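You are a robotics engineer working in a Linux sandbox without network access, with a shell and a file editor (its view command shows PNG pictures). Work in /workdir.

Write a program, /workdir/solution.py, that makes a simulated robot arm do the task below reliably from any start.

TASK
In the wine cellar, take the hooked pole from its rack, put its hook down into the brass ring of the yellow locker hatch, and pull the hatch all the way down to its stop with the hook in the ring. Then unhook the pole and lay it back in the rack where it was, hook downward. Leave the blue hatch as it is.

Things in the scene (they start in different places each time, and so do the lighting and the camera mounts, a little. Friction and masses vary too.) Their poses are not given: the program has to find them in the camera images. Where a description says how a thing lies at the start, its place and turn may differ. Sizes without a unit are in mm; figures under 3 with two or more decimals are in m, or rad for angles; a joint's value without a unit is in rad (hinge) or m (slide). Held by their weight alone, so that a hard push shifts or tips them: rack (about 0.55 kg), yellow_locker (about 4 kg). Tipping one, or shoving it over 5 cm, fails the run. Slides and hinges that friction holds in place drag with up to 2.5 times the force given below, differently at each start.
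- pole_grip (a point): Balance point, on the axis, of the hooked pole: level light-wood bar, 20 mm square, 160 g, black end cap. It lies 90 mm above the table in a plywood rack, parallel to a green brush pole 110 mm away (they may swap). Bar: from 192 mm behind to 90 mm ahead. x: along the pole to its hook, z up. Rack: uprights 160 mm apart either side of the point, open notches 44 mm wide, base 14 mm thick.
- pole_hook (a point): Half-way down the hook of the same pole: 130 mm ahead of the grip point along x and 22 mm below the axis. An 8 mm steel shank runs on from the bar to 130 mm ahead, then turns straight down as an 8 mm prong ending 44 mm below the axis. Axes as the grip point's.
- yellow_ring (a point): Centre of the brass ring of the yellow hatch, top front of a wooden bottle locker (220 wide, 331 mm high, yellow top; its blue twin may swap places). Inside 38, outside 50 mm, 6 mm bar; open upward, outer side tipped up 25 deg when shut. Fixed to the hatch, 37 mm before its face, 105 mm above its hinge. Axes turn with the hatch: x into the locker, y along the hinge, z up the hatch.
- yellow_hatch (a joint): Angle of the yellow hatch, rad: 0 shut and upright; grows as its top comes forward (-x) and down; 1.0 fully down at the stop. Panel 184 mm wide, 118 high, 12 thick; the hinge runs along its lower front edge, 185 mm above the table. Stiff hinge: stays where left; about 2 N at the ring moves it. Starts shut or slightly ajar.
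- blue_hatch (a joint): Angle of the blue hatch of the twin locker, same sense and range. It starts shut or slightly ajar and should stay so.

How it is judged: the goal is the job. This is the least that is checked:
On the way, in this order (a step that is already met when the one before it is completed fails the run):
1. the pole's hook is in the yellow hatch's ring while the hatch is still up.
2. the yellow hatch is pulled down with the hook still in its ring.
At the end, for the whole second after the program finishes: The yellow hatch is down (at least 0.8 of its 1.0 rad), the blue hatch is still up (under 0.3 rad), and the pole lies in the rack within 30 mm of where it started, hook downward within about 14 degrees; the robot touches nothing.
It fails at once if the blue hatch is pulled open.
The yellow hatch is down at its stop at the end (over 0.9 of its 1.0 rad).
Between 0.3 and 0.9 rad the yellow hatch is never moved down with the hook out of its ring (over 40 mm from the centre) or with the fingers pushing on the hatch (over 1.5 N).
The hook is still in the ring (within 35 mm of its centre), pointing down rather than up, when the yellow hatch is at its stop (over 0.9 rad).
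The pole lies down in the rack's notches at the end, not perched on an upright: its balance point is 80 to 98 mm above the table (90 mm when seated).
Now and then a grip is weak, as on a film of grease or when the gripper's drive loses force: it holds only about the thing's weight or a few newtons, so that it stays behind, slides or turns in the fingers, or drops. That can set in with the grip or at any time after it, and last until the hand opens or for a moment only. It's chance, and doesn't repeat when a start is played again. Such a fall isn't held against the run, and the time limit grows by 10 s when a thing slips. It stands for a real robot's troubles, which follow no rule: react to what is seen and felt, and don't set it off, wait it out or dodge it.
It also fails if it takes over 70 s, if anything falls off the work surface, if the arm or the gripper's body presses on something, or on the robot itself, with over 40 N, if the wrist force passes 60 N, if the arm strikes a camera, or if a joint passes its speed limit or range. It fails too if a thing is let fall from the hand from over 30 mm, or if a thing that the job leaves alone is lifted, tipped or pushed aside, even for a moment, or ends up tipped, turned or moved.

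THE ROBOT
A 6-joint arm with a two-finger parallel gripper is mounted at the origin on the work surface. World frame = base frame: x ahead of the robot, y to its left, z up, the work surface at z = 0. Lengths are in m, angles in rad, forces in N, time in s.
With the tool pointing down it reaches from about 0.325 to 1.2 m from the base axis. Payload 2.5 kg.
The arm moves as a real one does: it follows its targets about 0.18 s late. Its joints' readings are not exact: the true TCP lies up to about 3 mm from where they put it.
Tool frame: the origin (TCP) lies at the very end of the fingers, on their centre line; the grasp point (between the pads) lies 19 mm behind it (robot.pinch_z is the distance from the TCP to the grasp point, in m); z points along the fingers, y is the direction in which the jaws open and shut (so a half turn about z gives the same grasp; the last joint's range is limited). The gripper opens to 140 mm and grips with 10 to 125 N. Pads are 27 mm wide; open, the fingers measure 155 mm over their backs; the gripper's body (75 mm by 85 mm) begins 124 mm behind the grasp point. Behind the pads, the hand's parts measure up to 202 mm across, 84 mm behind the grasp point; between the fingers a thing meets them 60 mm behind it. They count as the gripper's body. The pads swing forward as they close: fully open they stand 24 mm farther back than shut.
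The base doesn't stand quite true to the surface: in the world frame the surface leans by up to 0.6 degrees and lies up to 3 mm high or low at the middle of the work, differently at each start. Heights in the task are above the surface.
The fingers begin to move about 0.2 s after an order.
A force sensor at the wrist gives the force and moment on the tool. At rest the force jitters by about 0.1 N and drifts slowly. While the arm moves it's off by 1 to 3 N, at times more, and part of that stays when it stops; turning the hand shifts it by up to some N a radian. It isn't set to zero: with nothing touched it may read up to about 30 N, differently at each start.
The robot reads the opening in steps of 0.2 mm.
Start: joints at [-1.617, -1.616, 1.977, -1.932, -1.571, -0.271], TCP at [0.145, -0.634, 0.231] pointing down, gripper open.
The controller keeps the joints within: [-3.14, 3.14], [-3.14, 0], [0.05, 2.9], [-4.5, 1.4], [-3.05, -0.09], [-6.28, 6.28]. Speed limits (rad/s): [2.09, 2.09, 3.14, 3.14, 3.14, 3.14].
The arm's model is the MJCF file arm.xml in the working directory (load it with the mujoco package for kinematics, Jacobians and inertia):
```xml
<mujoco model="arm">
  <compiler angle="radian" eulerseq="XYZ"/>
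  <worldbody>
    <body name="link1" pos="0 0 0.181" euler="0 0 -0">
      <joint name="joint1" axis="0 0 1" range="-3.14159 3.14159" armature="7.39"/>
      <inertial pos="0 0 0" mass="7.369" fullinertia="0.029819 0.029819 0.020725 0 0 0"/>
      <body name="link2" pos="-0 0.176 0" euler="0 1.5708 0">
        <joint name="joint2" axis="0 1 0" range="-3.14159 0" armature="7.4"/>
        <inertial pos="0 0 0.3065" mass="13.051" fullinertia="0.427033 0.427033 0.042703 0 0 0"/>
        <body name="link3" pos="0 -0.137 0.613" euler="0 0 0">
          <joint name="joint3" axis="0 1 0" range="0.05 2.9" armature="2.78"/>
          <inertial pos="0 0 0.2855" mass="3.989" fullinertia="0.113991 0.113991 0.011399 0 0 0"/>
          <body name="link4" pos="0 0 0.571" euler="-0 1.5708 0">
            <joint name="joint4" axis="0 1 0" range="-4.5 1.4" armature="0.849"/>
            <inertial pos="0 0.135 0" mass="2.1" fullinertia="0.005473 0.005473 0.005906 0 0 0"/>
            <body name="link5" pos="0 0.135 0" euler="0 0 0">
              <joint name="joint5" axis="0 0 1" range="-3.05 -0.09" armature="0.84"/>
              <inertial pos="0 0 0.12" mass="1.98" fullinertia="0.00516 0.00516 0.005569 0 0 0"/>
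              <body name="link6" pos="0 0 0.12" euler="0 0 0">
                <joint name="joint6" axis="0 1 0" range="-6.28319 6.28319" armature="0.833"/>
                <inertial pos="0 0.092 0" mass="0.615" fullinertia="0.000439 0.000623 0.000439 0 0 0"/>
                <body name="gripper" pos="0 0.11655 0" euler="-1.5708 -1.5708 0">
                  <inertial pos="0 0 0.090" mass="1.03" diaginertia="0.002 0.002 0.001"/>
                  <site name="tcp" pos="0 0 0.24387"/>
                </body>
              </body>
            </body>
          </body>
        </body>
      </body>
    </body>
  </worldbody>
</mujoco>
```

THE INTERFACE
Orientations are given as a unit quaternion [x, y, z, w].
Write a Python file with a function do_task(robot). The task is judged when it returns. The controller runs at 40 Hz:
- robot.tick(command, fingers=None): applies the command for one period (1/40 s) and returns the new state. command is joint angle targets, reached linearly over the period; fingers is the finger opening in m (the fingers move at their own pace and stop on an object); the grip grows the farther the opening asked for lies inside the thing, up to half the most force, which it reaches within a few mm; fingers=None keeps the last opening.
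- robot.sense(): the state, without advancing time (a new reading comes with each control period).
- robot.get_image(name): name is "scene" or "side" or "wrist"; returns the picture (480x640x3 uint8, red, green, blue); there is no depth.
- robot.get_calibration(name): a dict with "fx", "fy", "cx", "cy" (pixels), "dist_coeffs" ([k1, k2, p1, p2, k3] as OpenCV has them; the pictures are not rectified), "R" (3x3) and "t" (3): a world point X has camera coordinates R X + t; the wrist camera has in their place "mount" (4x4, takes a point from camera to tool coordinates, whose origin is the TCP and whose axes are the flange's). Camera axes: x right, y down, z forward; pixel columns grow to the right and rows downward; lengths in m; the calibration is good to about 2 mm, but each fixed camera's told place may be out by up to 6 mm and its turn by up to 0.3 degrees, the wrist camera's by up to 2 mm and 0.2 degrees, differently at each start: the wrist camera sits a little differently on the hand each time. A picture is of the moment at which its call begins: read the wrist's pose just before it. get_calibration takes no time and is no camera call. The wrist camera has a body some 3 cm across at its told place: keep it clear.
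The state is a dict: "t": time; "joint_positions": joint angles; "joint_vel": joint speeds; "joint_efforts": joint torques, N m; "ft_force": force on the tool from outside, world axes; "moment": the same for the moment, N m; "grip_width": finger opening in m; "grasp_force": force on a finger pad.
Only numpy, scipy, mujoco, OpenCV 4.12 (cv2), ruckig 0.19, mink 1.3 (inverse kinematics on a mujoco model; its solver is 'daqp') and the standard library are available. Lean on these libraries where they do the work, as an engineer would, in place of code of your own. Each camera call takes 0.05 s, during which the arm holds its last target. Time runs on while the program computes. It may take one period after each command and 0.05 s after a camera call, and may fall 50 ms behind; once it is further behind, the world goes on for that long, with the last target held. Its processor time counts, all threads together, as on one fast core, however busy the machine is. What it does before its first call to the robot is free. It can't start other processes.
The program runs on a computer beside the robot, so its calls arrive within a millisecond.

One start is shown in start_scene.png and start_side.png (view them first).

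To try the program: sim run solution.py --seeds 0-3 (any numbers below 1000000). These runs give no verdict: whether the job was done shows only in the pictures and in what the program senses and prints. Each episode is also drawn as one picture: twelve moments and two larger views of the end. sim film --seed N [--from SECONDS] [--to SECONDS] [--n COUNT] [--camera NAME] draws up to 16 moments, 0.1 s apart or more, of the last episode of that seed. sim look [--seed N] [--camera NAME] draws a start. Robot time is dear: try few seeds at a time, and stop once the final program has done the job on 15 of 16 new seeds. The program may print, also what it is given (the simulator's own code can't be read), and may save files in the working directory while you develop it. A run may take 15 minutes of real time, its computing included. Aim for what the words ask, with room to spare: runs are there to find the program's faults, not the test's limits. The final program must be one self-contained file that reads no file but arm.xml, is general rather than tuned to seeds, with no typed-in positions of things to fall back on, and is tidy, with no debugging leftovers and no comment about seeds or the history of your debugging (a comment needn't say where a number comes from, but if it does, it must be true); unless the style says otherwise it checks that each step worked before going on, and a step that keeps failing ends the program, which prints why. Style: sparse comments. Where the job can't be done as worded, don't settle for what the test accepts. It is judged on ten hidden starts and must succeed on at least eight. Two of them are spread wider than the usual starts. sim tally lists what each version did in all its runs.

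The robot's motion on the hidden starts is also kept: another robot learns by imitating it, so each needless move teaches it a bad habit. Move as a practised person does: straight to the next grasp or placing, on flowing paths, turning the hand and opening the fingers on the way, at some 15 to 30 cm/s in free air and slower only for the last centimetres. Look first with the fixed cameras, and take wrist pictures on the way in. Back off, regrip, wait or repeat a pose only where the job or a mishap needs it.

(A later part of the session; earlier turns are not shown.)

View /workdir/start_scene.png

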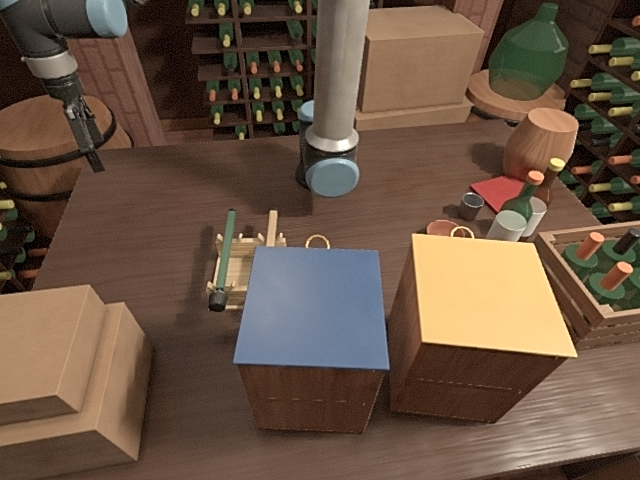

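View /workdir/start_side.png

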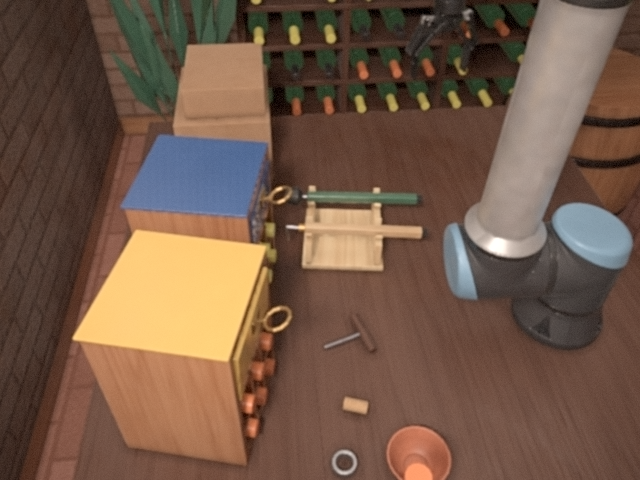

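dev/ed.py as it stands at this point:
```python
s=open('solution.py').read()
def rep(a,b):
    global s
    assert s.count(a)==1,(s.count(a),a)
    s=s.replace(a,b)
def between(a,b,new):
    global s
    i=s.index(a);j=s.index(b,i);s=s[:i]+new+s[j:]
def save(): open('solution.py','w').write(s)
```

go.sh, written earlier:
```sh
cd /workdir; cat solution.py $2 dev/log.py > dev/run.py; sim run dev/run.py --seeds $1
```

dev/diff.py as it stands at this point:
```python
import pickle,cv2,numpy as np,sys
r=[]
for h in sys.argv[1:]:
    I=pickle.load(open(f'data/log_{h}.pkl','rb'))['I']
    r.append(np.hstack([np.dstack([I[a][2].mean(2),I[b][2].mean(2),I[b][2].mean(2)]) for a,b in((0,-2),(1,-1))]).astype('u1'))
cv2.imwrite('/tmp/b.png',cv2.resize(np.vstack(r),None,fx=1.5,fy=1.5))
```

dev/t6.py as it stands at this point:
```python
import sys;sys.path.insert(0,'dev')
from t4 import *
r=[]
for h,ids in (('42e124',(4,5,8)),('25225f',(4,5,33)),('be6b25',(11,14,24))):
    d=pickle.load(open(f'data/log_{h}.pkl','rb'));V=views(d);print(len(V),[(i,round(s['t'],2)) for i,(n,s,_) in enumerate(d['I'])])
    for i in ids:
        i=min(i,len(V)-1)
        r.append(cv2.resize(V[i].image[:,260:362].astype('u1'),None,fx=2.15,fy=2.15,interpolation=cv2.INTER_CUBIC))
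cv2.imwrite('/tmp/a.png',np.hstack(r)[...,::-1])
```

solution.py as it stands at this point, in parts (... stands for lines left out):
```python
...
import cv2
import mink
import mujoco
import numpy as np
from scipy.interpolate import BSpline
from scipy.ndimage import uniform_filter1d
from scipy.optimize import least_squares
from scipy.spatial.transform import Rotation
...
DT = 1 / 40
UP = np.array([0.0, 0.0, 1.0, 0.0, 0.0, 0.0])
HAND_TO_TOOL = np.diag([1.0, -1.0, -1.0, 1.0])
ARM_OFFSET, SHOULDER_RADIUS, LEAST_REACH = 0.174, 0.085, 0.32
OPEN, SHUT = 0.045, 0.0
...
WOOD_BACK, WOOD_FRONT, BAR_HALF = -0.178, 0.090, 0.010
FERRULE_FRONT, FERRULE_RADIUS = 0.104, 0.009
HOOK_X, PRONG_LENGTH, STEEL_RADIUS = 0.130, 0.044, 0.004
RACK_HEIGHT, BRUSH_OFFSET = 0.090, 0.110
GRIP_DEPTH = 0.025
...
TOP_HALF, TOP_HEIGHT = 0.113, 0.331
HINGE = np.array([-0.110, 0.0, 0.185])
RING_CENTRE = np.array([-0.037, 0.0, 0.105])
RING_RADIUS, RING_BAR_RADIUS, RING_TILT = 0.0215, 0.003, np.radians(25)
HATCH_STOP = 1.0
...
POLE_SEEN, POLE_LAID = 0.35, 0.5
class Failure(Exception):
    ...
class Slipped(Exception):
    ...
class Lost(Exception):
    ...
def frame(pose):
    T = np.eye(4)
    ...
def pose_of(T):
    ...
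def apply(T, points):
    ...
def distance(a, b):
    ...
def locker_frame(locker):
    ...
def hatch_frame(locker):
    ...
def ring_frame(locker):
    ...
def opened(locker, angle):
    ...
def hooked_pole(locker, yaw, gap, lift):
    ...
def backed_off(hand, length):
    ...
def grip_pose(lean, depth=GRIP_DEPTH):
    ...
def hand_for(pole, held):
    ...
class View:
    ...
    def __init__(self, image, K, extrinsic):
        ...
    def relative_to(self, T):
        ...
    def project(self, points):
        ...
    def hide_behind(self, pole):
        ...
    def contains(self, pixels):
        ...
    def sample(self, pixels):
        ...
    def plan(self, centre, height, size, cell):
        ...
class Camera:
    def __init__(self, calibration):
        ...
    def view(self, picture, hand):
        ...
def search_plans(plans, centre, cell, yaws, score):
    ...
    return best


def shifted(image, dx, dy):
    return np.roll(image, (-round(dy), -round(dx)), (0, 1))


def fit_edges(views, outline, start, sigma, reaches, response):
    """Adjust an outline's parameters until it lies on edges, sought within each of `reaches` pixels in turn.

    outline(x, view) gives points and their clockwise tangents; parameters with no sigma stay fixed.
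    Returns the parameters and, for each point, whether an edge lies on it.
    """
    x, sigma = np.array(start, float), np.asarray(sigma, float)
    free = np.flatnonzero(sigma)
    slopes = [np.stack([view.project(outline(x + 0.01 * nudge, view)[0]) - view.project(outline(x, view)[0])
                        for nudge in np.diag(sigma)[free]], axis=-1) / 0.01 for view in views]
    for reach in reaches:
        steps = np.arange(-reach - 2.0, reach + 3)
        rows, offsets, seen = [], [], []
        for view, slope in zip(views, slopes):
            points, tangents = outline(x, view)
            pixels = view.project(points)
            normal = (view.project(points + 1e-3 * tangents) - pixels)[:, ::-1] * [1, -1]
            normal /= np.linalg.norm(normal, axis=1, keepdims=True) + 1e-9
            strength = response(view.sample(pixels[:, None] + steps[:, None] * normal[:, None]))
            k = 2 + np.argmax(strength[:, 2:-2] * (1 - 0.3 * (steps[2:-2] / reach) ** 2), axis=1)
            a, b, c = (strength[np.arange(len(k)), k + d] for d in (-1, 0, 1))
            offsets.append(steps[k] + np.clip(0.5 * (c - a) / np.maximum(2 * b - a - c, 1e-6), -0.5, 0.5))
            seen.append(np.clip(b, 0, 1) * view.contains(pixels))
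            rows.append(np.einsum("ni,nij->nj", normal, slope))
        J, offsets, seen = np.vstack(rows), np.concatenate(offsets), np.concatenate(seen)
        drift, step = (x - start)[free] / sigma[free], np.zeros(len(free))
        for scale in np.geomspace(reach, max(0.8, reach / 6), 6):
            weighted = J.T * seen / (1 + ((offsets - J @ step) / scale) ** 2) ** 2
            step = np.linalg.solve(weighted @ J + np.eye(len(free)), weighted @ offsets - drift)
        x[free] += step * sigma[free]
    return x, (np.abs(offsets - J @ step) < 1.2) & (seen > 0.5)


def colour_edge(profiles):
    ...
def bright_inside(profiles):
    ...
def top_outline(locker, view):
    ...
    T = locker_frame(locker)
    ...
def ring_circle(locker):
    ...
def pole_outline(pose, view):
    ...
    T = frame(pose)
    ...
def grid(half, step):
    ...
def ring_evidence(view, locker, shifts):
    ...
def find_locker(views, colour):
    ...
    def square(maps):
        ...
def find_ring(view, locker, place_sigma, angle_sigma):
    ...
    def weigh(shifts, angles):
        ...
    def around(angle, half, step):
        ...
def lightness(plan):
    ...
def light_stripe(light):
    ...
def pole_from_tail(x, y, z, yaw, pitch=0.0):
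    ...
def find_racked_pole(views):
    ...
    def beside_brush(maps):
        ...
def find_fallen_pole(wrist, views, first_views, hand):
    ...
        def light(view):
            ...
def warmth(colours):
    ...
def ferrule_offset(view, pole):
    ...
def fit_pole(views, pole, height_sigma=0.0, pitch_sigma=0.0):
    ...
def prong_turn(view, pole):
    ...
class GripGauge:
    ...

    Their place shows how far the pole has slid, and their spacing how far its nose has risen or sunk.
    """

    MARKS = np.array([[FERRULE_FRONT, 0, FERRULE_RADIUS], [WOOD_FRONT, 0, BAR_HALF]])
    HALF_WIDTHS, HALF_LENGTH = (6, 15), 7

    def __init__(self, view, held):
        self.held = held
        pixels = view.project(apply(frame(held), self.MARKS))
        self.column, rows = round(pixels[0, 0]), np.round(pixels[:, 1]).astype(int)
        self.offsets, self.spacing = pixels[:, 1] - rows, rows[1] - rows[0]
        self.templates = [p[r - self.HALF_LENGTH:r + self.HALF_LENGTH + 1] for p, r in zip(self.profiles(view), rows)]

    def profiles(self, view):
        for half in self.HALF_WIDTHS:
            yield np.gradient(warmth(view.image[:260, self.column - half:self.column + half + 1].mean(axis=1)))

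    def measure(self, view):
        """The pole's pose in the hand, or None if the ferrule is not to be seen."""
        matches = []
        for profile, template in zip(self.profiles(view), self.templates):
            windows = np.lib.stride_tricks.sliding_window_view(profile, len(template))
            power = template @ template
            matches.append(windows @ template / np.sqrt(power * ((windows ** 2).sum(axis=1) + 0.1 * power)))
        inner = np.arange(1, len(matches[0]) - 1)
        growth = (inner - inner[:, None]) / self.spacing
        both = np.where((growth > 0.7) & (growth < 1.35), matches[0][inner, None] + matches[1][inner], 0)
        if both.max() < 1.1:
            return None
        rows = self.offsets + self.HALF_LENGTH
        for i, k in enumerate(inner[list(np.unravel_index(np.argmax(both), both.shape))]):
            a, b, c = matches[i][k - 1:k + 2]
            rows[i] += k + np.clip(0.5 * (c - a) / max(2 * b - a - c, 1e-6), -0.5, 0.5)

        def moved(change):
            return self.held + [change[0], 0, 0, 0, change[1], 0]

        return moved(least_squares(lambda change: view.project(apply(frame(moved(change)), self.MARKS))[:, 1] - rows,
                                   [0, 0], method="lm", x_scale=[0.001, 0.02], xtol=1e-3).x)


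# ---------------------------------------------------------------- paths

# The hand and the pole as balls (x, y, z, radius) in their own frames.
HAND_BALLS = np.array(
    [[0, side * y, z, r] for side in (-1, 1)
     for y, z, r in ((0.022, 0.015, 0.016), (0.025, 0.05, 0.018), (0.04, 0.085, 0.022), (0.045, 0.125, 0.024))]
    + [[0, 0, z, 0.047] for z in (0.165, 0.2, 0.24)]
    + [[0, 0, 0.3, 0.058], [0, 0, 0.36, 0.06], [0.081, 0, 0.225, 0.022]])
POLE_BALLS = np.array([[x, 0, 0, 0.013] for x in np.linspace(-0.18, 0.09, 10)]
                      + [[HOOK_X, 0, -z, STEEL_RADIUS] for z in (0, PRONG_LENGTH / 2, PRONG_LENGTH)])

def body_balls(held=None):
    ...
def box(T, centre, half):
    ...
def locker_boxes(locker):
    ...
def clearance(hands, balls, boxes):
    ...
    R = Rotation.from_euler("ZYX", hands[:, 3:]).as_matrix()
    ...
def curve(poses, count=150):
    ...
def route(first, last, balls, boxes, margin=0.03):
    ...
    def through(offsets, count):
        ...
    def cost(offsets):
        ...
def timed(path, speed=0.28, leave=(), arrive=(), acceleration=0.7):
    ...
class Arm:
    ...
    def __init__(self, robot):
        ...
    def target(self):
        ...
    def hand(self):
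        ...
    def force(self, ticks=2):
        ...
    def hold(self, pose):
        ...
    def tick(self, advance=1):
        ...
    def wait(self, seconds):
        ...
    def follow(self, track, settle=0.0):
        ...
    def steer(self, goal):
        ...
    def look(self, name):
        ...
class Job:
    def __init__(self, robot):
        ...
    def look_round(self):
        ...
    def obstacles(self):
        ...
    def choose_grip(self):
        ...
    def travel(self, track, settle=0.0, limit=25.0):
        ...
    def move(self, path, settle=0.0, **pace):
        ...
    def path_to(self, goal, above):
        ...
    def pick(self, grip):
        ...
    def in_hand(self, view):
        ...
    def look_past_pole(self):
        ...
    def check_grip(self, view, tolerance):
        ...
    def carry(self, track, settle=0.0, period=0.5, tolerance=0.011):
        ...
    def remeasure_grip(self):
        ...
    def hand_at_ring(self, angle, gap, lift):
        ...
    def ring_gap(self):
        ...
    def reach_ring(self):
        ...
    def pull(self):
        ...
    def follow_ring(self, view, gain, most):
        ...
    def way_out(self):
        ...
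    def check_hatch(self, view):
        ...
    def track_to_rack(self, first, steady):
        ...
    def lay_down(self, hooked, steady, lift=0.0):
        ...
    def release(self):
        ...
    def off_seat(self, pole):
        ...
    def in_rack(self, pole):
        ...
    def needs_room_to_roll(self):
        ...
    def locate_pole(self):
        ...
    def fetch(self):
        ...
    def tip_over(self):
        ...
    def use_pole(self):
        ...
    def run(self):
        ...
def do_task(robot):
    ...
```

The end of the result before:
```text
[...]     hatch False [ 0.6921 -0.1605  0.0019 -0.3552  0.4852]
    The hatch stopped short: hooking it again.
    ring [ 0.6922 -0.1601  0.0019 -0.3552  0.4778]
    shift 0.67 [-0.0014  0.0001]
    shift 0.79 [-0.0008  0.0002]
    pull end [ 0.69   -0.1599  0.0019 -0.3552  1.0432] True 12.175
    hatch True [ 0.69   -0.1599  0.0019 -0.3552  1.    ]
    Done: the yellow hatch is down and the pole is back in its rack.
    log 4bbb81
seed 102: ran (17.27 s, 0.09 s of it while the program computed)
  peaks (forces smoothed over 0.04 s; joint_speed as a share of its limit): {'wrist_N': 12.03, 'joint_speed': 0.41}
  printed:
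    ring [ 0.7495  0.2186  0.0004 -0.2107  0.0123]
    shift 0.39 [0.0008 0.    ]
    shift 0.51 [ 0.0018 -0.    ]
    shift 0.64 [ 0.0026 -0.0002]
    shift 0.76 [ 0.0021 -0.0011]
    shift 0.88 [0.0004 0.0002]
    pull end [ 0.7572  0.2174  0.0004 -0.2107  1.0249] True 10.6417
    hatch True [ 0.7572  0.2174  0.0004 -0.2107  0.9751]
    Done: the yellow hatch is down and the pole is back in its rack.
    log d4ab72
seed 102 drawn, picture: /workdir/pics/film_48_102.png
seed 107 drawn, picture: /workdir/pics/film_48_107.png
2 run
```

```bash
cd /workdir; awk 'length>120{print FNR": "length}' solution.py; md5sum solution.py; for s in 200 202 204 206 208 210 212 214; do sim run solution.py --seeds $s-$((s+1)) 2>&1 | grep -v '^2 run\|printed:' | sed 's/(forces smoothed.*limit)//' | cut -c1-200; done
```

```text
75b15496a1383028518619831ecdba8f  solution.py
seed 200: ran (16.52 s, 0.17 s of it while the program computed)
  peaks : {'wrist_N': 12.15, 'joint_speed': 0.34}
    Done: the yellow hatch is down and the pole is back in its rack.
seed 201: ran (15.79 s, 0.07 s of it while the program computed)
  peaks : {'wrist_N': 9.82, 'joint_speed': 0.33}
    Done: the yellow hatch is down and the pole is back in its rack.
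seed 200 drawn, picture: /workdir/pics/film_50_200.png
seed 201 drawn, picture: /workdir/pics/film_50_201.png
seed 202: ran (18.61 s, 0.63 s of it while the program computed)
  peaks : {'wrist_N': 11.75, 'joint_speed': 0.25}
    Done: the yellow hatch is down and the pole is back in its rack.
seed 203: ran (18.76 s, 0.18 s of it while the program computed)
  peaks : {'wrist_N': 13.43, 'joint_speed': 0.23}
    Done: the yellow hatch is down and the pole is back in its rack.
seed 202 drawn, picture: /workdir/pics/film_52_202.png
seed 203 drawn, picture: /workdir/pics/film_52_203.png
seed 204: ran (15.43 s, 0.16 s of it while the program computed)
  peaks : {'wrist_N': 8.07, 'joint_speed': 0.31}
    Done: the yellow hatch is down and the pole is back in its rack.
seed 205: ran (15.49 s, 0.27 s of it while the program computed)
  peaks : {'wrist_N': 11.37, 'joint_speed': 0.24}
    Done: the yellow hatch is down and the pole is back in its rack.
seed 204 drawn, picture: /workdir/pics/film_54_204.png
seed 205 drawn, picture: /workdir/pics/film_54_205.png
seed 206: ran (15.86 s, 0.13 s of it while the program computed)
  peaks : {'wrist_N': 8.07, 'joint_speed': 0.25}
    Done: the yellow hatch is down and the pole is back in its rack.
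seed 207: ran (17.14 s, 0.17 s of it while the program computed)
  peaks : {'wrist_N': 10.84, 'joint_speed': 0.41}
    Done: the yellow hatch is down and the pole is back in its rack.
seed 206 drawn, picture: /workdir/pics/film_56_206.png
seed 207 drawn, picture: /workdir/pics/film_56_207.png
seed 208: ran (15.44 s, 0.19 s of it while the program computed)
  peaks : {'wrist_N': 7.7, 'joint_speed': 0.26}
    Done: the yellow hatch is down and the pole is back in its rack.
seed 209: ran (17.62 s, 0.15 s of it while the program computed)
  peaks : {'wrist_N': 10.61, 'joint_speed': 0.37}
    Done: the yellow hatch is down and the pole is back in its rack.
seed 208 drawn, picture: /workdir/pics/film_58_208.png
seed 209 drawn, picture: /workdir/pics/film_58_209.png
seed 210: ran (17.36 s, 0.11 s of it while the program computed)
  peaks : {'wrist_N': 18.45, 'joint_speed': 0.32}
    Done: the yellow hatch is down and the pole is back in its rack.
seed 211: ran (14.67 s, 0.12 s of it while the program computed)
  peaks : {'wrist_N': 10.76, 'joint_speed': 0.26}
    Done: the yellow hatch is down and the pole is back in its rack.
seed 210 drawn, picture: /workdir/pics/film_60_210.png
seed 211 drawn, picture: /workdir/pics/film_60_211.png
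seed 212: stopped at 70.00 s: out of time (70.0 s, 0.13 s of it while the program computed)
  peaks : {'wrist_N': 21.01, 'joint_speed': 0.33}
    The pole slipped in the fingers: taking it back to the rack for a new grip.
    The pole slipped in the fingers: taking it back to the rack for a new grip.
    The pole slipped in the fingers: taking it back to the rack for a new grip.
    The pole slipped in the fingers: taking it back to the rack for a new grip.
    The pole slipped in the fingers: taking it back to the rack for a new grip.
    The pole slipped in the fingers: taking it back to the rack for a new grip.
    The pole slipped in the fingers: taking it back to the rack for a new grip.
seed 213: ran (17.87 s, 0.14 s of it while the program computed)
  peaks : {'wrist_N': 8.79, 'joint_speed': 0.43}
    Done: the yellow hatch is down and the pole is back in its rack.
seed 212 drawn, picture: /workdir/pics/film_62_212.png
seed 213 drawn, picture: /workdir/pics/film_62_213.png
seed 214: ran (14.95 s, 0.28 s of it while the program computed)
  peaks : {'wrist_N': 9.34, 'joint_speed': 0.21}
    Done: the yellow hatch is down and the pole is back in its rack.
seed 215: ran (15.76 s, 0.13 s of it while the program computed)
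  peaks : {'wrist_N': 7.33, 'joint_speed': 0.3}
    Done: the yellow hatch is down and the pole is back in its rack.
seed 214 drawn, picture: /workdir/pics/film_64_214.png
seed 215 drawn, picture: /workdir/pics/film_64_215.png
```

```bash
cd /workdir; cp solution.py dev/final2.py; cat > dev/dbg.py <<'E'

np.set_printoptions(precision=4, suppress=True)
_cg = Job.check_grip
def cg(self, view, tol):
    h = self.gauge.measure(self.in_hand(view))
    if h is None or abs(h[0]-self.held[0]) > .001 or abs(h[4]-self.held[4]) > .03: print(round(self.arm.state['t'], 2), None if h is None else ((h - self.held)[[0, 4]] * [1e3, 130]).round(1))
    if self.arm.state['t'] > 20: raise Failure('cut')
    _cg(self, view, tol)
Job.check_grip = cg
E
bash dev/go.sh 212,210 dev/dbg.py 2>&1 | cut -c1-200
```

View /workdir/pics/film_62_212.png

```text
seed 212: ran (22.05 s, 0.25 s of it while the program computed)
  peaks (forces smoothed over 0.04 s; joint_speed as a share of its limit): {'wrist_N': 18.6, 'joint_speed': 0.33}
  printed:
    6.32 [ 1.3 15.9]
    The pole slipped in the fingers: taking it back to the rack for a new grip.
    8.17 [ -1.3 -14.9]
    16.24 [ 1.3 15.7]
    The pole slipped in the fingers: taking it back to the rack for a new grip.
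    18.09 [ -1.2 -14.7]
    Stopped: cut.
    log ebb906
seed 210: ran (21.98 s, 0.06 s of it while the program computed)
  peaks (forces smoothed over 0.04 s; joint_speed as a share of its limit): {'wrist_N': 16.54, 'joint_speed': 0.31}
  printed:
    5.76 [0.  8.1]
    6.33 [  2.1 -19.6]
    The pole slipped in the fingers: taking it back to the rack for a new grip.
    7.08 [  2.1 -30.7]
    8.38 [-0.1 -6.4]
    8.93 [ -0.1 -11. ]
    9.48 [ -0.1 -11.1]
    15.66 [0.  7.3]
    16.23 [ 0.1 10.8]
    Stopped: cut.
    log e6d169
seed 210 drawn, picture: /workdir/pics/film_66_210.png
seed 212 drawn, picture: /workdir/pics/film_66_212.png
2 run
```

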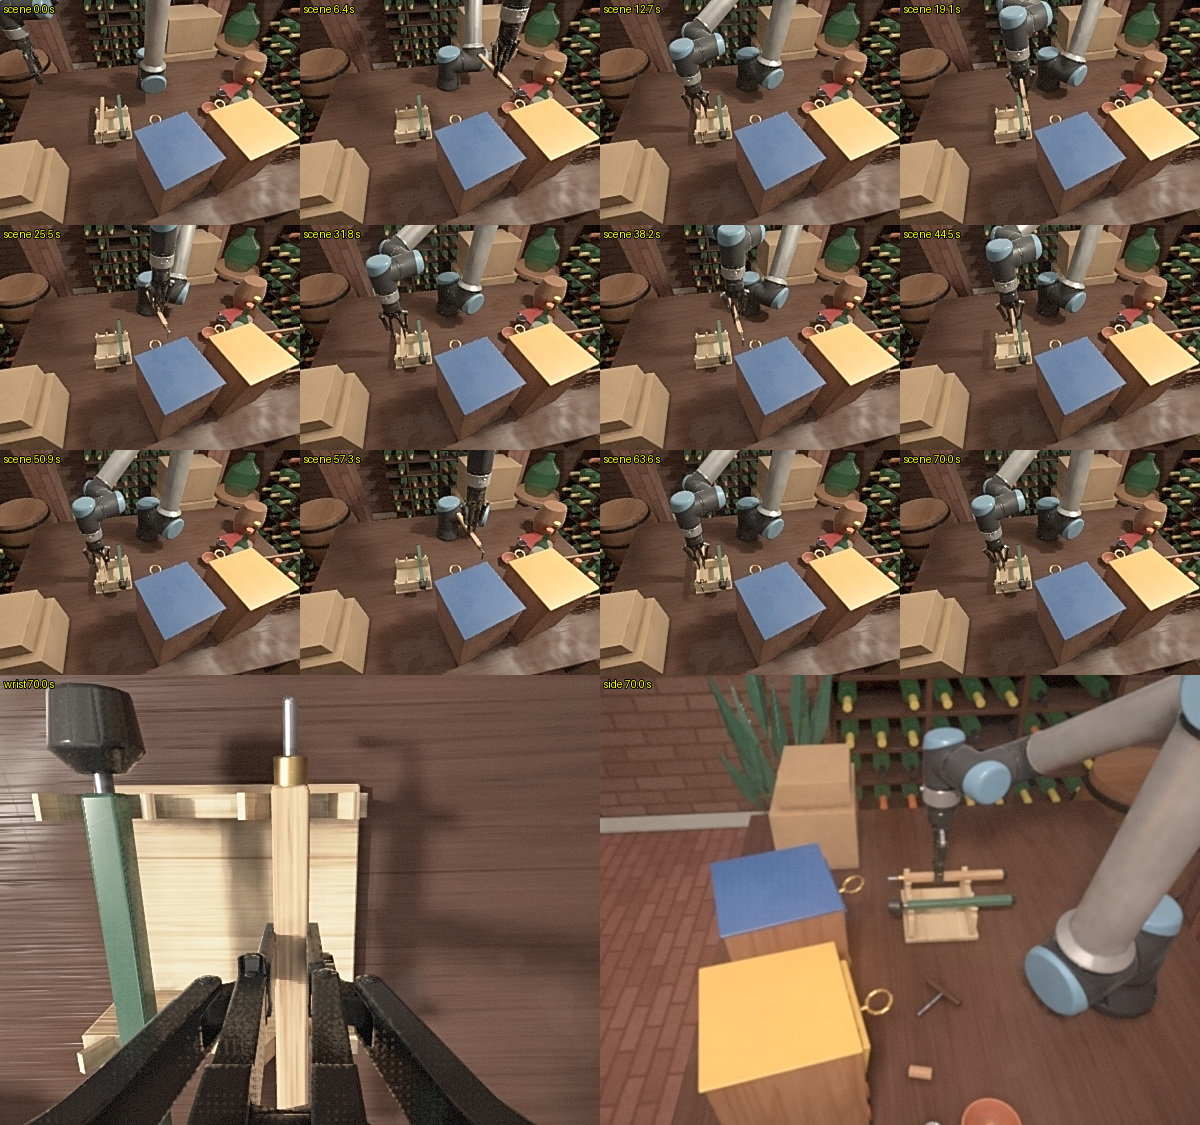

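```bash
cd /workdir; cat > /tmp/g.py <<'E'
import sys,pickle,numpy as np,mujoco,mink,cv2,glob
sys.path.insert(0,'/workdir'); import solution as S
rows=[]
for h,t1 in (('ebb906',9),('e6d169',9.6)):
    d=pickle.load(open(f'data/log_{h}.pkl','rb')); cam=S.Camera(d['cal']['wrist'])
    T=[]
    for n,s,im in d['I']:
        if n=='wrist' and s['grip_width']<.022 and s['t']<t1:
            v=cam.view(im,np.zeros(6)); c=v.project(np.array([[.1,0,.034]]))[0].astype(int)
            a=v.image[:200,c[0]-45:c[0]+45,::-1].astype(np.uint8); a=cv2.resize(a,None,fx=2,fy=2,interpolation=cv2.INTER_CUBIC)
            cv2.putText(a,'%.2f'%s['t'],(2,390),0,.7,(255,255,255),2); T.append(a); print(h,'%.2f'%s['t'],s['grip_width'],round(s['grasp_force'],1),s['moment'].round(2))
    T=(T+[T[0]*0]*11)[:11]; rows.append(np.hstack(T))
cv2.imwrite('/tmp/a.png',np.vstack(rows))
E
python /tmp/g.py
```

View /tmp/a.png

```text
ebb906 3.59 0.017098 62.8 [0.85 0.3  0.15]
ebb906 4.12 0.017098 61.6 [-0.03 -0.29  0.17]
ebb906 4.67 0.017098 61.6 [-0.21 -0.24  0.17]
ebb906 5.22 0.017098 61.6 [-0.09 -0.26  0.16]
ebb906 5.77 0.017098 61.6 [-0.07 -0.26  0.15]
ebb906 6.32 0.017098 61.6 [ 0.   -0.28  0.14]
ebb906 6.52 0.017098 61.6 [ 0.29 -0.33  0.15]
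ebb906 7.07 0.017098 61.6 [ 0.11 -0.29  0.14]
ebb906 7.62 0.017098 61.6 [ 0.13 -0.3   0.15]
ebb906 8.17 0.017098 61.6 [ 0.08 -0.28  0.16]
ebb906 8.37 0.017098 61.6 [-0.29 -0.26  0.16]
ebb906 8.92 0.017098 61.6 [ 0.06 -0.3   0.16]
e6d169 3.56 0.018128 61.8 [ 0.77  0.57 -0.02]
e6d169 4.11 0.018128 60.8 [-0.07 -0.06 -0.04]
e6d169 4.66 0.018128 60.8 [-0.22 -0.03 -0.01]
e6d169 5.21 0.018128 60.8 [-0.12 -0.03  0.06]
e6d169 5.76 0.018128 60.8 [-0.11 -0.02  0.12]
e6d169 6.33 0.018128 60.8 [ 0.09 -0.07  0.16]
e6d169 6.53 0.018128 60.8 [ 0.   -0.07  0.17]
e6d169 7.08 0.018128 60.8 [ 0.09 -0.06  0.14]
e6d169 7.28 0.018128 60.9 [-0.17 -0.05  0.16]
e6d169 7.83 0.018128 60.9 [ 0.06 -0.07  0.14]
e6d169 8.38 0.018128 60.9 [ 0.07 -0.06  0.09]
e6d169 8.93 0.018128 60.9 [ 0.05 -0.03  0.03]
e6d169 9.48 0.018128 60.9 [-0.16 -0.01 -0.02]
```

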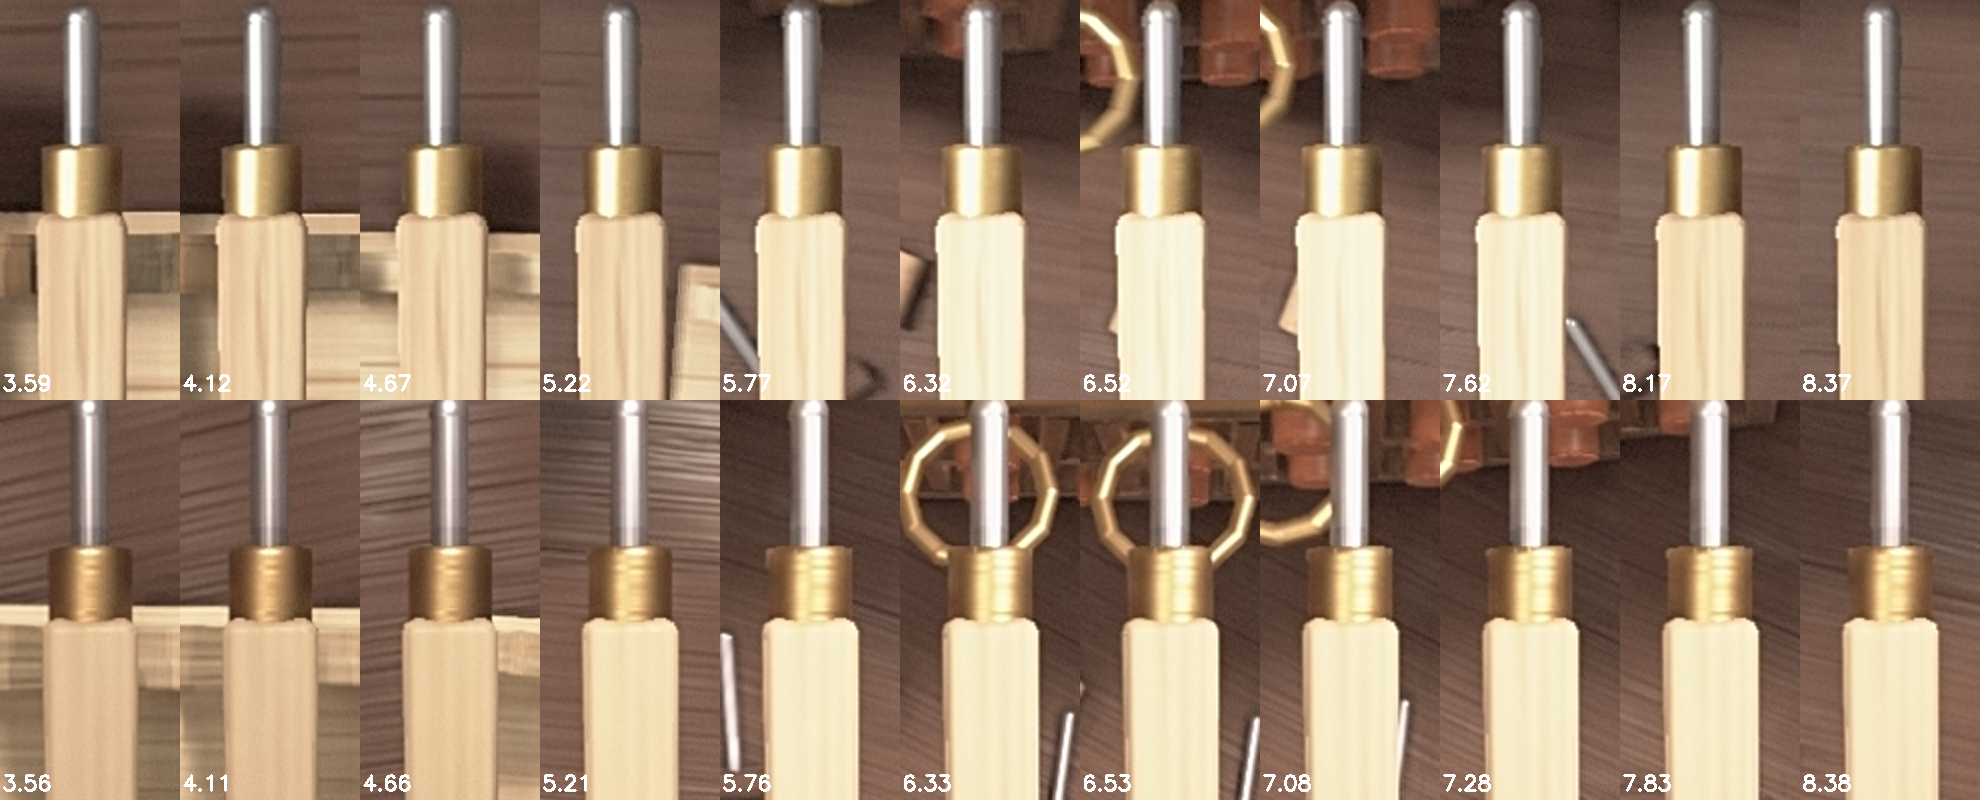

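```bash
cd /workdir; cat > /tmp/g2.py <<'E'
import sys,pickle,numpy as np,cv2,glob
sys.path.insert(0,'/workdir'); import solution as S
np.set_printoptions(precision=1,suppress=True,linewidth=220)
held=S.grip_pose(0)
def feats(im,c):
    F={}
    w=S.warmth
    F['w6']=np.gradient(w(im[:260,c-6:c+7].mean(1)))
    F['rb6']=np.gradient((im[:260,c-6:c+7,0]-im[:260,c-6:c+7,2]).mean(1))
    F['w15']=np.gradient(w(im[:260,c-15:c+16].mean(1)))
    F['b15']=np.gradient(np.log(im[:260,c-15:c+16,2]+10).mean(1))
    F['B15']=np.gradient((im[:260,c-15:c+16,2]).mean(1))
    F['g15']=np.gradient((im[:260,c-15:c+16,1]).mean(1))
    return F
def peak(p,r,n=5):
    k=r-n+np.argmax(p[r-n:r+n+1]); a,b,c=p[k-1:k+2]; return k+np.clip(.5*(c-a)/max(2*b-a-c,1e-6),-.5,.5)
def cen(p,r,n=5):
    q=np.maximum(p[r-n:r+n+1],0)**2; return q@np.arange(r-n,r+n+1)/q.sum()
for f in sorted(glob.glob('data/log_*.pkl')):
    d=pickle.load(open(f,'rb')); cam=S.Camera(d['cal']['wrist']); R=[];ref=None
    for n,s,im in d['I']:
        if n!='wrist': continue
        if not .015<s['grip_width']<.022:
            if R: break
            continue
        v=cam.view(im,np.zeros(6))
        if ref is None:
            hh=S.fit_edges([v],S.pole_outline,[*held,.0005],[.003,.002,0,0,0,0,.001],(8,4,2),S.bright_inside)[0][:6]
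            px=v.project(S.apply(S.frame(hh),S.GripGauge.MARKS)); c=round(px[0,0]); r=np.round(px[:,1]).astype(int); ref=1
            G=S.GripGauge(v,hh)
            sens=[v.project(S.apply(S.frame(hh+dd),S.GripGauge.MARKS))[:,1]-px[:,1] for dd in ([.001,0,0,0,0,0],[0,0,0,0,.01/.13,0])]
        F=feats(v.image,c); m=G.measure(v)
        R.append([cen(F['w6'],r[0]),cen(F['rb6'],r[0]),cen(-F['w15'],r[1]),cen(F['b15'],r[1]),cen(F['B15'],r[1]),cen(F['g15'],r[1]),0 if m is None else m[4]*130])
    R=np.array(R); D=R-R[0]
    print(f[9:15],len(R),'max dev',np.abs(D).max(0),'vs model',R[0,:6]-px[[0,0,1,1,1,1],1],'sens',*sens)
E
python /tmp/g2.py
```

```text
21054c 24 max dev [ 2.1  0.4  0.4  0.1  0.1  0.1 11.3] vs model [-4.5 -3.8 -0.  -0.   0.1  0.1] sens [-2.6 -2.5] [ 1.5 -0.4]
25225f 4 max dev [0.  0.1 1.2 0.5 0.4 0.3 1.8] vs model [-4.1 -3.4 -1.9 -1.  -0.7 -0.5] sens [-2.6 -2.5] [ 1.5 -0.4]
42e124 4 max dev [ 9.1  8.7  4.2  4.2  4.2  4.1 31.3] vs model [-4.7 -4.3  0.1  0.1  0.2  0.3] sens [-2.6 -2.5] [ 1.5 -0.4]
42e3a7 31 max dev [1.9 2.2 0.3 0.4 0.4 0.5 1.5] vs model [ 0.6  0.5  0.1 -0.   0.2  0.2] sens [-2.6 -2.5] [ 1.5 -0.4]
4bbb81 35 max dev [0.2 0.3 0.8 1.1 0.8 0.8 3. ] vs model [-4.2 -3.5 -1.8 -0.9 -0.5 -0.3] sens [-2.6 -2.5] [ 1.4 -0.5]
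86249a 26 max dev [0.4 0.9 0.7 1.5 0.8 1.5 1.4] vs model [-5.2 -4.2 -0.6 -0.5 -0.2  0. ] sens [-2.6 -2.5] [ 1.5 -0.4]
8f7ec0 24 max dev [0.3 0.5 0.3 0.3 0.4 0.4 1.3] vs model [-4.2 -3.8 -2.3 -1.9 -1.  -0.8] sens [-2.6 -2.5] [ 1.5 -0.4]
be6b25 20 max dev [ 4.1  4.8  1.5  1.4  1.5  1.3 86.1] vs model [-0.8 -1.1  1.2  0.4  0.7  0.5] sens [-2.6 -2.5] [ 1.5 -0.4]
d404d8 27 max dev [0.3 1.2 1.  0.5 0.5 0.5 1.5] vs model [-1.3 -0.  -0.1 -0.2  0.   0.1] sens [-2.6 -2.5] [ 1.4 -0.4]
d4ab72 30 max dev [0.3 0.5 1.3 0.7 0.9 1.3 1.2] vs model [-1.9 -2.   0.1 -0.3  0.4  0.5] sens [-2.6 -2.5] [ 1.5 -0.4]
d52b83 13 max dev [0.1 0.4 0.7 0.5 0.5 0.3 0.6] vs model [-4.4 -3.8 -2.6 -1.6 -1.2 -0.8] sens [-2.6 -2.5] [ 1.5 -0.4]
e6d169 16 max dev [ 2.   1.4  0.1  0.6  0.8  1.1 19.9] vs model [1.5 1.  0.7 0.6 1.1 1.1] sens [-2.6 -2.5] [ 1.5 -0.4]
ebb906 15 max dev [ 0.3  0.5  1.3  0.9  1.5  2.  15.8] vs model [0.8 0.9 2.9 0.8 2.  2.1] sens [-2.6 -2.6] [ 1.5 -0.4]
```

```bash
cd /workdir; cat > /tmp/g3.py <<'E'
import sys,pickle,numpy as np,cv2,glob
sys.path.insert(0,'/workdir'); import solution as S
np.set_printoptions(precision=1,suppress=True,linewidth=220)
held=S.grip_pose(0); w=S.warmth
def cen(p,r,n=4):
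    k=r-n+np.argmax(p[r-n:r+n+1]); q=np.maximum(p[k-2:k+3],0)**2; return q@np.arange(k-2,k+3)/(q.sum()+1e-12)
def rowf(im,c):
    a=im[:260,c-6:c+7]; b=im[:260,c-15:c+16]
    g=lambda x:np.gradient(x,axis=0)
    return [g(w(a.mean(1))),g((a[...,0]-a[...,2]).mean(1)),g((a[...,1]-a[...,2]).mean(1)),g(w(a).mean(1))],[-g(w(b.mean(1))),g(np.log(b[...,2]+10).mean(1)),g(b[...,2].mean(1)),-g(w(b).mean(1))]
def width(im,c,r0,r1,ch,half):
    p=im[r0:r1,c-45:c+46]; p=np.median(ch(p),axis=0); g=np.gradient(p)
    return cen(-g,45+half,7)-cen(g,45-half,7)
for f in sorted(glob.glob('data/log_*.pkl')):
    d=pickle.load(open(f,'rb')); cam=S.Camera(d['cal']['wrist']); R=[];ref=None
    for n,s,im in d['I']:
        if n!='wrist': continue
        if not .015<s['grip_width']<.022:
            if R: break
            continue
        v=cam.view(im,np.zeros(6))
        if ref is None:
            hh=S.fit_edges([v],S.pole_outline,[*held,.0005],[.003,.002,0,0,0,0,.001],(8,4,2),S.bright_inside)[0][:6]
            px=v.project(S.apply(S.frame(hh),S.GripGauge.MARKS)); c=round(px[0,0]); r=np.round(px[:,1]).astype(int); ref=1
            A,B=rowf(v.image,c); r=np.array([round(cen(A[0],r[0],10)),round(cen(B[1],r[1],8))])
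        A,B=rowf(v.image,c)
        R.append([cen(p,r[0]) for p in A]+[cen(p,r[1]) for p in B]+[width(v.image,c,r[1]+8,r[1]+60,lambda p:p[...,2],23),width(v.image,c,r[1]+8,r[1]+60,lambda p:p.mean(-1),23),width(v.image,c,r[0]+6,r[1]-6,w,20)])
    R=np.array(R); D=R-R[0]
    med=np.median(D[:,4:8],1)-np.median(D[:,:4],1)
    print(f[9:15],len(R),'m1',np.abs(D).max(0)[:4],'m2',np.abs(D).max(0)[4:8],'wid',np.abs(D).max(0)[8:],'widspread',np.ptp(R[min(3,len(R)-1):,8:],axis=0),'sp %.1f'%(R[0,5]-R[0,0]),'med %.1f'%np.abs(med).max())
E
python /tmp/g3.py
```

```text
21054c 24 m1 [2.1 0.6 0.9 2.2] m2 [0.3 0.1 0.1 0.3] wid [5.3 5.9 0.7] widspread [4.8 6.5 0.8] sp 40.8 med 1.5
25225f 4 m1 [0.2 0.2 0.3 0.1] m2 [0.2 0.  0.1 0.2] wid [0.8 0.7 1.2] widspread [0. 0. 0.] sp 40.8 med 0.1
42e124 4 m1 [4.  4.6 3.7 3.9] m2 [4.5 4.4 4.4 4.5] wid [ 7.2  7.4 10.7] widspread [0. 0. 0.] sp 40.9 med 5.0
42e3a7 31 m1 [0.6 0.7 4.5 0.5] m2 [0.4 0.4 0.4 0.4] wid [2.9 3.1 1.4] widspread [3.  3.2 2.7] sp 33.0 med 0.9
4bbb81 35 m1 [0.1 0.2 0.1 0.1] m2 [4.3 3.9 0.3 4.4] wid [2.9 3.2 3.5] widspread [5.7 5.8 3.5] sp 40.9 med 3.7
86249a 26 m1 [1.  1.1 0.8 0.9] m2 [0.4 4.5 0.1 4.3] wid [4.1 4.2 2.3] widspread [1.  0.9 0.7] sp 42.4 med 2.3
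8f7ec0 24 m1 [0.3 0.8 0.7 0.3] m2 [0.1 0.2 0.2 0.1] wid [2.6 5.4 0.6] widspread [1.7 6.8 1. ] sp 40.7 med 0.5
be6b25 20 m1 [5.  4.6 8.6 5.2] m2 [  1.5   1.4   1.5 110. ] wid [ 7.   5.1 18.3] widspread [ 7.   7.1 21.3] sp 24.6 med 3.7
d404d8 27 m1 [0.2 1.1 1.2 0.2] m2 [0.5 0.4 0.4 0.5] wid [4.4 4.4 1.9] widspread [4.2 4.2 3. ] sp 37.2 med 0.5
d4ab72 30 m1 [0.4 0.5 0.7 0.4] m2 [4.5 0.1 0.2 0.2] wid [8.8 8.8 2. ] widspread [4.1 4.2 2.3] sp 36.6 med 0.5
d52b83 13 m1 [0.2 0.7 0.6 0.2] m2 [0.3 0.3 0.3 0.2] wid [2.1 2.1 1. ] widspread [1.9 2.  0.2] sp 41.0 med 0.7
e6d169 16 m1 [4.6 4.1 0.5 4.6] m2 [0.4 0.5 0.6 0.4] wid [2.  1.7 3.5] widspread [3.  3.1 3.7] sp 32.5 med 4.1
ebb906 15 m1 [0.3 0.4 0.4 0.2] m2 [1.4 0.2 3.4 0.5] wid [1.  1.  5.8] widspread [1.3 1.4 1.2] sp 34.5 med 0.3
```

```bash
cd /workdir; python - <<'E'
import sys; sys.path.insert(0,'dev')
import ed
from ed import rep,between
between('''    def __init__(self, view, held):
        self.held = held''','''        def moved(change):''','''    def __init__(self, view, held):
        self.held = held
        pixels = view.project(apply(frame(held), self.MARKS))
        self.column, self.expected = round(pixels[0, 0]), pixels[:, 1]
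        self.rows, self.templates = [], []
        for cues, row, warming in zip(self.profiles(view), np.round(self.expected).astype(int), (1, -1)):
            row += np.argmax(warming * cues[0, row - 7:row + 8]) - 7
            self.rows.append(row)
            self.templates.append(cues[:, row - self.HALF_LENGTH:row + self.HALF_LENGTH + 1])

    def profiles(self, view):
        """For each mark, how several measures of colour change along the pole."""
        for half in self.HALF_WIDTHS:
            strip = view.image[:260, self.column - half:self.column + half + 1].mean(axis=1)
            red, green, blue = strip.T
            yield np.gradient([warmth(strip), red - blue, green - blue, np.log(blue + 10)], axis=1)

    def measure(self, view):
        """The pole's pose in the hand, or None if the ferrule is not to be seen."""
        matches = []
        for cues, template in zip(self.profiles(view), self.templates):
            windows = np.lib.stride_tricks.sliding_window_view(cues, template.shape[1], axis=1)
            power = (template ** 2).sum(axis=1, keepdims=True) + 1e-9
            matches.append(np.einsum("crk,ck->cr", windows, template)
                           / np.sqrt(power * ((windows ** 2).sum(axis=2) + 0.1 * power)))
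        inner = np.arange(3, matches[0].shape[1] - 3)
        growth = (inner - inner[:, None]) / (self.rows[1] - self.rows[0])
        front, back = (np.sort(match, axis=0)[-3:].mean(axis=0)[inner] for match in matches)
        both = np.where((growth > 0.7) & (growth < 1.35), front[:, None] + back, 0)
        if both.max() < 1.0:
            return None

        # Glare moves an edge in some of the measures, a slip in all: the least shift counts.
        rows = self.expected.copy()
        for i, near in enumerate(inner[list(np.unravel_index(np.argmax(both), both.shape))]):
            peaks = near - 2 + np.argmax(matches[i][:, near - 2:near + 3], axis=1)
            a, b, c = (matches[i][np.arange(len(peaks)), peaks + d] for d in (-1, 0, 1))
            shifts = peaks + peak_offset(a, b, c) + self.HALF_LENGTH - self.rows[i]
            rows[i] += min(shifts[b >= b.max() - 0.25], key=abs)

''')
rep('''offsets.append(steps[k] + np.clip(0.5 * (c - a) / np.maximum(2 * b - a - c, 1e-6), -0.5, 0.5))''','''offsets.append(steps[k] + peak_offset(a, b, c))''')
rep('''def fit_edges(views''','''def peak_offset(before, at, after):
    return np.clip(0.5 * (after - before) / np.maximum(2 * at - before - after, 1e-6), -0.5, 0.5)


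def fit_edges(views''')
ed.save()
E
cat > /tmp/g4.py <<'E'
import sys,pickle,numpy as np,cv2,glob,time
sys.path.insert(0,'/workdir'); import solution as S
np.set_printoptions(precision=1,suppress=True,linewidth=220)
held=S.grip_pose(0)
def warp(v,hh,dd):
    P=np.array([[.104,.01,.009],[.104,-.01,.009],[.09,.01,.01],[.09,-.01,.01]])
    M,_=cv2.estimateAffine2D(v.project(S.apply(S.frame(hh),P)),v.project(S.apply(S.frame(hh+dd),P)),ransacReprojThreshold=50)
    return S.View(cv2.warpAffine(v.image,M,(640,480),borderMode=cv2.BORDER_REPLICATE),v.K,v.extrinsic)
for f in sorted(glob.glob('data/log_*.pkl')):
    d=pickle.load(open(f,'rb')); cam=S.Camera(d['cal']['wrist']); VS=[]
    for n,s,im in d['I']:
        if n!='wrist': continue
        if not .015<s['grip_width']<.022:
            if VS: break
            continue
        VS.append(cam.view(im,np.zeros(6)))
    hh=S.fit_edges([VS[0]],S.pole_outline,[*held,.0005],[.003,.002,0,0,0,0,.001],(8,4,2),S.bright_inside)[0][:6]
    def ms(G,v):
        m=G.measure(v); return [99,99] if m is None else (m-hh)[[0,4]]*[1e3,130]
    t=time.process_time()
    D=np.array([ms(G,v) for G in [S.GripGauge(r,hh) for r in VS[::3]] for v in VS]); t=(time.process_time()-t)/len(D)
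    G=S.GripGauge(VS[0],hh); out=[]
    for dd in ([0,0,0,0,.015/.13,0],[0,0,0,0,-.015/.13,0],[0,0,0,0,-.04/.13,0],[.005,0,0,0,0,0],[-.015,0,0,0,0,0]):
        E=np.array([ms(G,warp(v,hh,np.array(dd))) for v in VS[::2]])[:,0 if dd[0] else 1]; out.append(np.array([E.min(),E.max()]))
    print(f[9:15],len(VS),np.abs(D).max(0),'|',*out,'%.1fms'%(t*1e3))
E
python /tmp/g4.py
```

```text
21054c 24 [0.1 1.6] | [ 1.4 15.8] [-20.3 -14.8] [-71.8 -40. ] [4.9 5. ] [-15.1 -12.3] 1.9ms
25225f 4 [0. 1.] | [12.6 15.2] [-18.1 -15.4] [-44.9 -41.8] [5. 5.] [-15.1 -14.7] 2.4ms
42e124 4 [ 5.9 33.2] | [15.5 43.5] [-14.7  18.7] [-40.    3.1] [4.6 5. ] [-17.1 -15.1] 2.8ms
42e3a7 31 [0.1 3. ] | [13.  15.5] [-15.9  -7.7] [-40.2  -0.6] [5.  5.3] [-15.  -14.8] 1.9ms
4bbb81 35 [0.1 3.2] | [12.9 16.1] [-20.6 -14.3] [-51.2 -41.3] [4.9 5. ] [-15.2 -14.7] 2.0ms
86249a 26 [ 1.4 26.6] | [ 8.7 16.5] [-22.8 -14.6] [-56.4 -40.1] [4.4 5. ] [-15.1 -14. ] 2.1ms
8f7ec0 24 [0.1 1.4] | [13.7 15.6] [-16.6 -13.3] [-43.9 -38.9] [4.8 5. ] [-15.1 -14.9] 1.9ms
be6b25 20 [22.9 85.8] | [-85.7  22.4] [-85.1  51.3] [-81.9  41.8] [ 5.  27.5] [-15.4   8.7] 2.3ms
d404d8 27 [0.1 1.8] | [ 9.1 15.3] [-20.   -9.5] [-49.  -32.7] [5.  5.1] [-15.1 -14.2] 2.0ms
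d4ab72 30 [0.1 1.5] | [11.8 33.3] [-18.8 -12.9] [-46. -40.] [5. 5.] [-15.  -12.6] 1.9ms
d52b83 13 [0.1 2.5] | [14.9 15.9] [-15.4 -11.4] [-41.9 -36.8] [5.  5.1] [-15.1 -15. ] 1.9ms
e6d169 16 [0.2 7. ] | [13.3 20.2] [-14.7  -6. ] [-39.9 -30. ] [4.8 5.2] [-15.3 -14.9] 2.1ms
ebb906 15 [ 1.3 16.9] | [12.4 27.3] [-15.9   1.9] [-36.1 -17.1] [5.  6.5] [-15.1 -14.5] 2.0ms
```

```bash
cd /workdir; cat > /tmp/g5.py <<'E'
exec(open('/tmp/g4.py').read().split('for f in')[0])
for h in ('ebb906','86249a'):
    d=pickle.load(open(f'data/log_{h}.pkl','rb')); cam=S.Camera(d['cal']['wrist']); VS=[]
    for n,s,im in d['I']:
        if n!='wrist': continue
        if not .015<s['grip_width']<.022:
            if VS: break
            continue
        VS.append(cam.view(im,np.zeros(6)))
    hh=S.fit_edges([VS[0]],S.pole_outline,[*held,.0005],[.003,.002,0,0,0,0,.001],(8,4,2),S.bright_inside)[0][:6]
    for r in VS[::3]:
        G=S.GripGauge(r,hh); print(G.rows,G.expected,np.array([(G.measure(v)-hh)[4]*130 for v in VS]))
    if h=='ebb906':
        G=S.GripGauge(VS[0],hh)
        for i in (0,5):
            P=list(G.profiles(VS[i]))[1][:,G.rows[1]-7:G.rows[1]+8]; print(P*np.array([[100],[1],[1],[100]]))
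E
python /tmp/g5.py
```

```text
[np.int64(72), np.int64(110)] [ 70.9 106.9] [-0.   0.5  0.6  0.5 -0.2 15.6 15.6 15.3  2.   0.1  0.3  0.6  0.8  0.3  0.7]
[np.int64(72), np.int64(110)] [ 70.9 106.9] [-0.5  0.1 -0.   0.  -0.2  2.3  2.1  1.9 -0.3 -0.2 -0.2  0.   0.2 -0.2  0.2]
[np.int64(72), np.int64(109)] [ 70.9 106.9] [-16.9 -15.6 -15.6  -2.2  -0.1  -0.1  -0.   -0.1  -0.5  -1.1  -1.3 -14.6 -15.  -15.6 -15.8]
[np.int64(72), np.int64(110)] [ 70.9 106.9] [-0.1 -0.1  0.2  0.2  0.5  0.9  1.1  0.8  0.6  0.  -0.2 -0.   0.4  0.   0. ]
[np.int64(72), np.int64(110)] [ 70.9 106.9] [-0.8 -0.2 -0.1 -0.2 -0.4 14.  14.  13.7 -0.5 -0.4  0.  -0.2  0.  -0.4 -0.2]
[[ 0.3  0.6  0.2 -0.9  0.5  1.6 -1.2 -2.4 -1.5 -0.5 -0.2  0.   0.1 -0.  -0. ]
 [ 0.2  0.7  1.2  1.8  3.7  3.1  0.8 -0.1 -0.6 -0.7 -0.6 -0.2  0.  -0.1 -0. ]
 [-0.1  0.1  0.2  0.2  0.3  0.2  0.4  0.5  0.4  0.4  0.2  0.1  0.1 -0.  -0. ]
 [-0.8 -0.8  1.2  5.8  3.8 -0.4  5.   7.7  4.2  0.9 -0.2 -0.4 -0.3 -0.   0.1]]
[[ 0.2  0.8 -0.2 -2.5 -3.1 -2.9 -3.2 -3.1 -2.4 -1.5 -0.8 -0.4 -0.2 -0.1 -0.1]
 [ 0.3  0.8  0.9  0.  -1.7 -4.1 -5.7 -6.  -5.1 -3.5 -1.9 -0.9 -0.4 -0.2 -0.1]
 [ 0.2  0.5  0.7  0.5 -0.5 -1.6 -2.5 -2.9 -2.6 -1.9 -1.  -0.5 -0.3 -0.1 -0.1]
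 [-0.3 -1.3  2.1  9.2  9.2  5.5  4.9  4.3  2.5  1.   0.3  0.2  0.2  0.1  0.1]]
[np.int64(66), np.int64(108)] [ 72.5 108.4] [-0.   0.   0.5  0.1  0.2 -0.6 -0.5  0.  -0.   0.1 -0.3  0.5  1.8  0.1  0.2  0.5  0.6  0.7  0.3  0.3  0.6  1.3  1.6  1.6  2.2 -1.8]
[np.int64(66), np.int64(108)] [ 72.5 108.4] [ -0.4  -0.4   0.1   0.   -0.2  -0.8  -0.7  -0.2  -0.2  -0.1  -0.5   0.3 -23.4 -26.4 -26.3 -25.7 -26.4 -26.  -26.6 -26.6 -26.6 -25.  -24.7 -23.4   2.    1.2]
[np.int64(66), np.int64(108)] [ 72.5 108.4] [ 0.2  0.9  0.7  0.3  0.2 -0.3  0.   0.2  0.3 -0.  -0.5 -0.2 -0.3  0.4  0.5 -1.1 -1.5 -1.5  0.7  0.7  1.  -1.3 -0.6 -0.5 -0.   0.9]
[np.int64(67), np.int64(108)] [ 72.5 108.4] [-0.3  0.6  0.2 -0.2 -0.1 -0.8 -0.1 -0.  -0.2 -0.  -0.3 -0.4 -0.5 -0.1 -0.1  0.2  0.2  0.3  0.1  0.1  0.4 -1.7 -0.8 -0.8 -0.2  0.9]
[np.int64(67), np.int64(108)] [ 72.5 108.4] [-2.  -0.8 -1.5 -2.1 -1.9  1.6  0.2  0.5  1.   0.4 -0.2  0.1 -0.  -1.6 -1.6 -0.2 -0.8 -0.6 -1.2 -1.4 -1.1 -0.4 -0.2 -0.1 -0.1 -0.6]
[np.int64(67), np.int64(108)] [ 72.5 108.4] [-0.8  0.2 -0.2 -0.8 -0.6 -1.4  1.  -0.5 -0.5 -0.4  0.5 -0.   0.1 -0.3 -0.2  0.  -0.1  0.  -0.2 -0.1  0.  -0.1  0.2  0.1  0.6  0.4]
[np.int64(67), np.int64(108)] [ 72.5 108.4] [-0.5  0.3  0.  -0.6 -0.4 -1.2 -1.  -0.4 -0.4 -0.3 -0.6  0.1  0.9 -0.3 -0.2  0.1 -0.  -0.  -0.  -0.  -0.1  0.9  0.7  0.8  0.9  0.1]
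[np.int64(67), np.int64(108)] [ 72.5 108.4] [-1.6 -0.3 -0.9 -1.5 -1.4  2.6  1.2  1.5 -1.5  1.5  0.9  1.1  0.2 -0.9 -0.9  0.2 -0.2 -0.  -0.9 -1.1 -0.6 -0.  -0.   0.   0.2  0.1]
[np.int64(67), np.int64(108)] [ 72.5 108.4] [-2.4 -1.1 -1.8 -2.4  2.4  1.2 -0.2  0.2  0.7  0.2 -0.1 -0.1 -0.2 -1.6 -1.6 -0.8 -1.3 -1.1 -1.2 -1.4 -1.3 -0.4 -0.4 -0.4  0.  -0.6]
```

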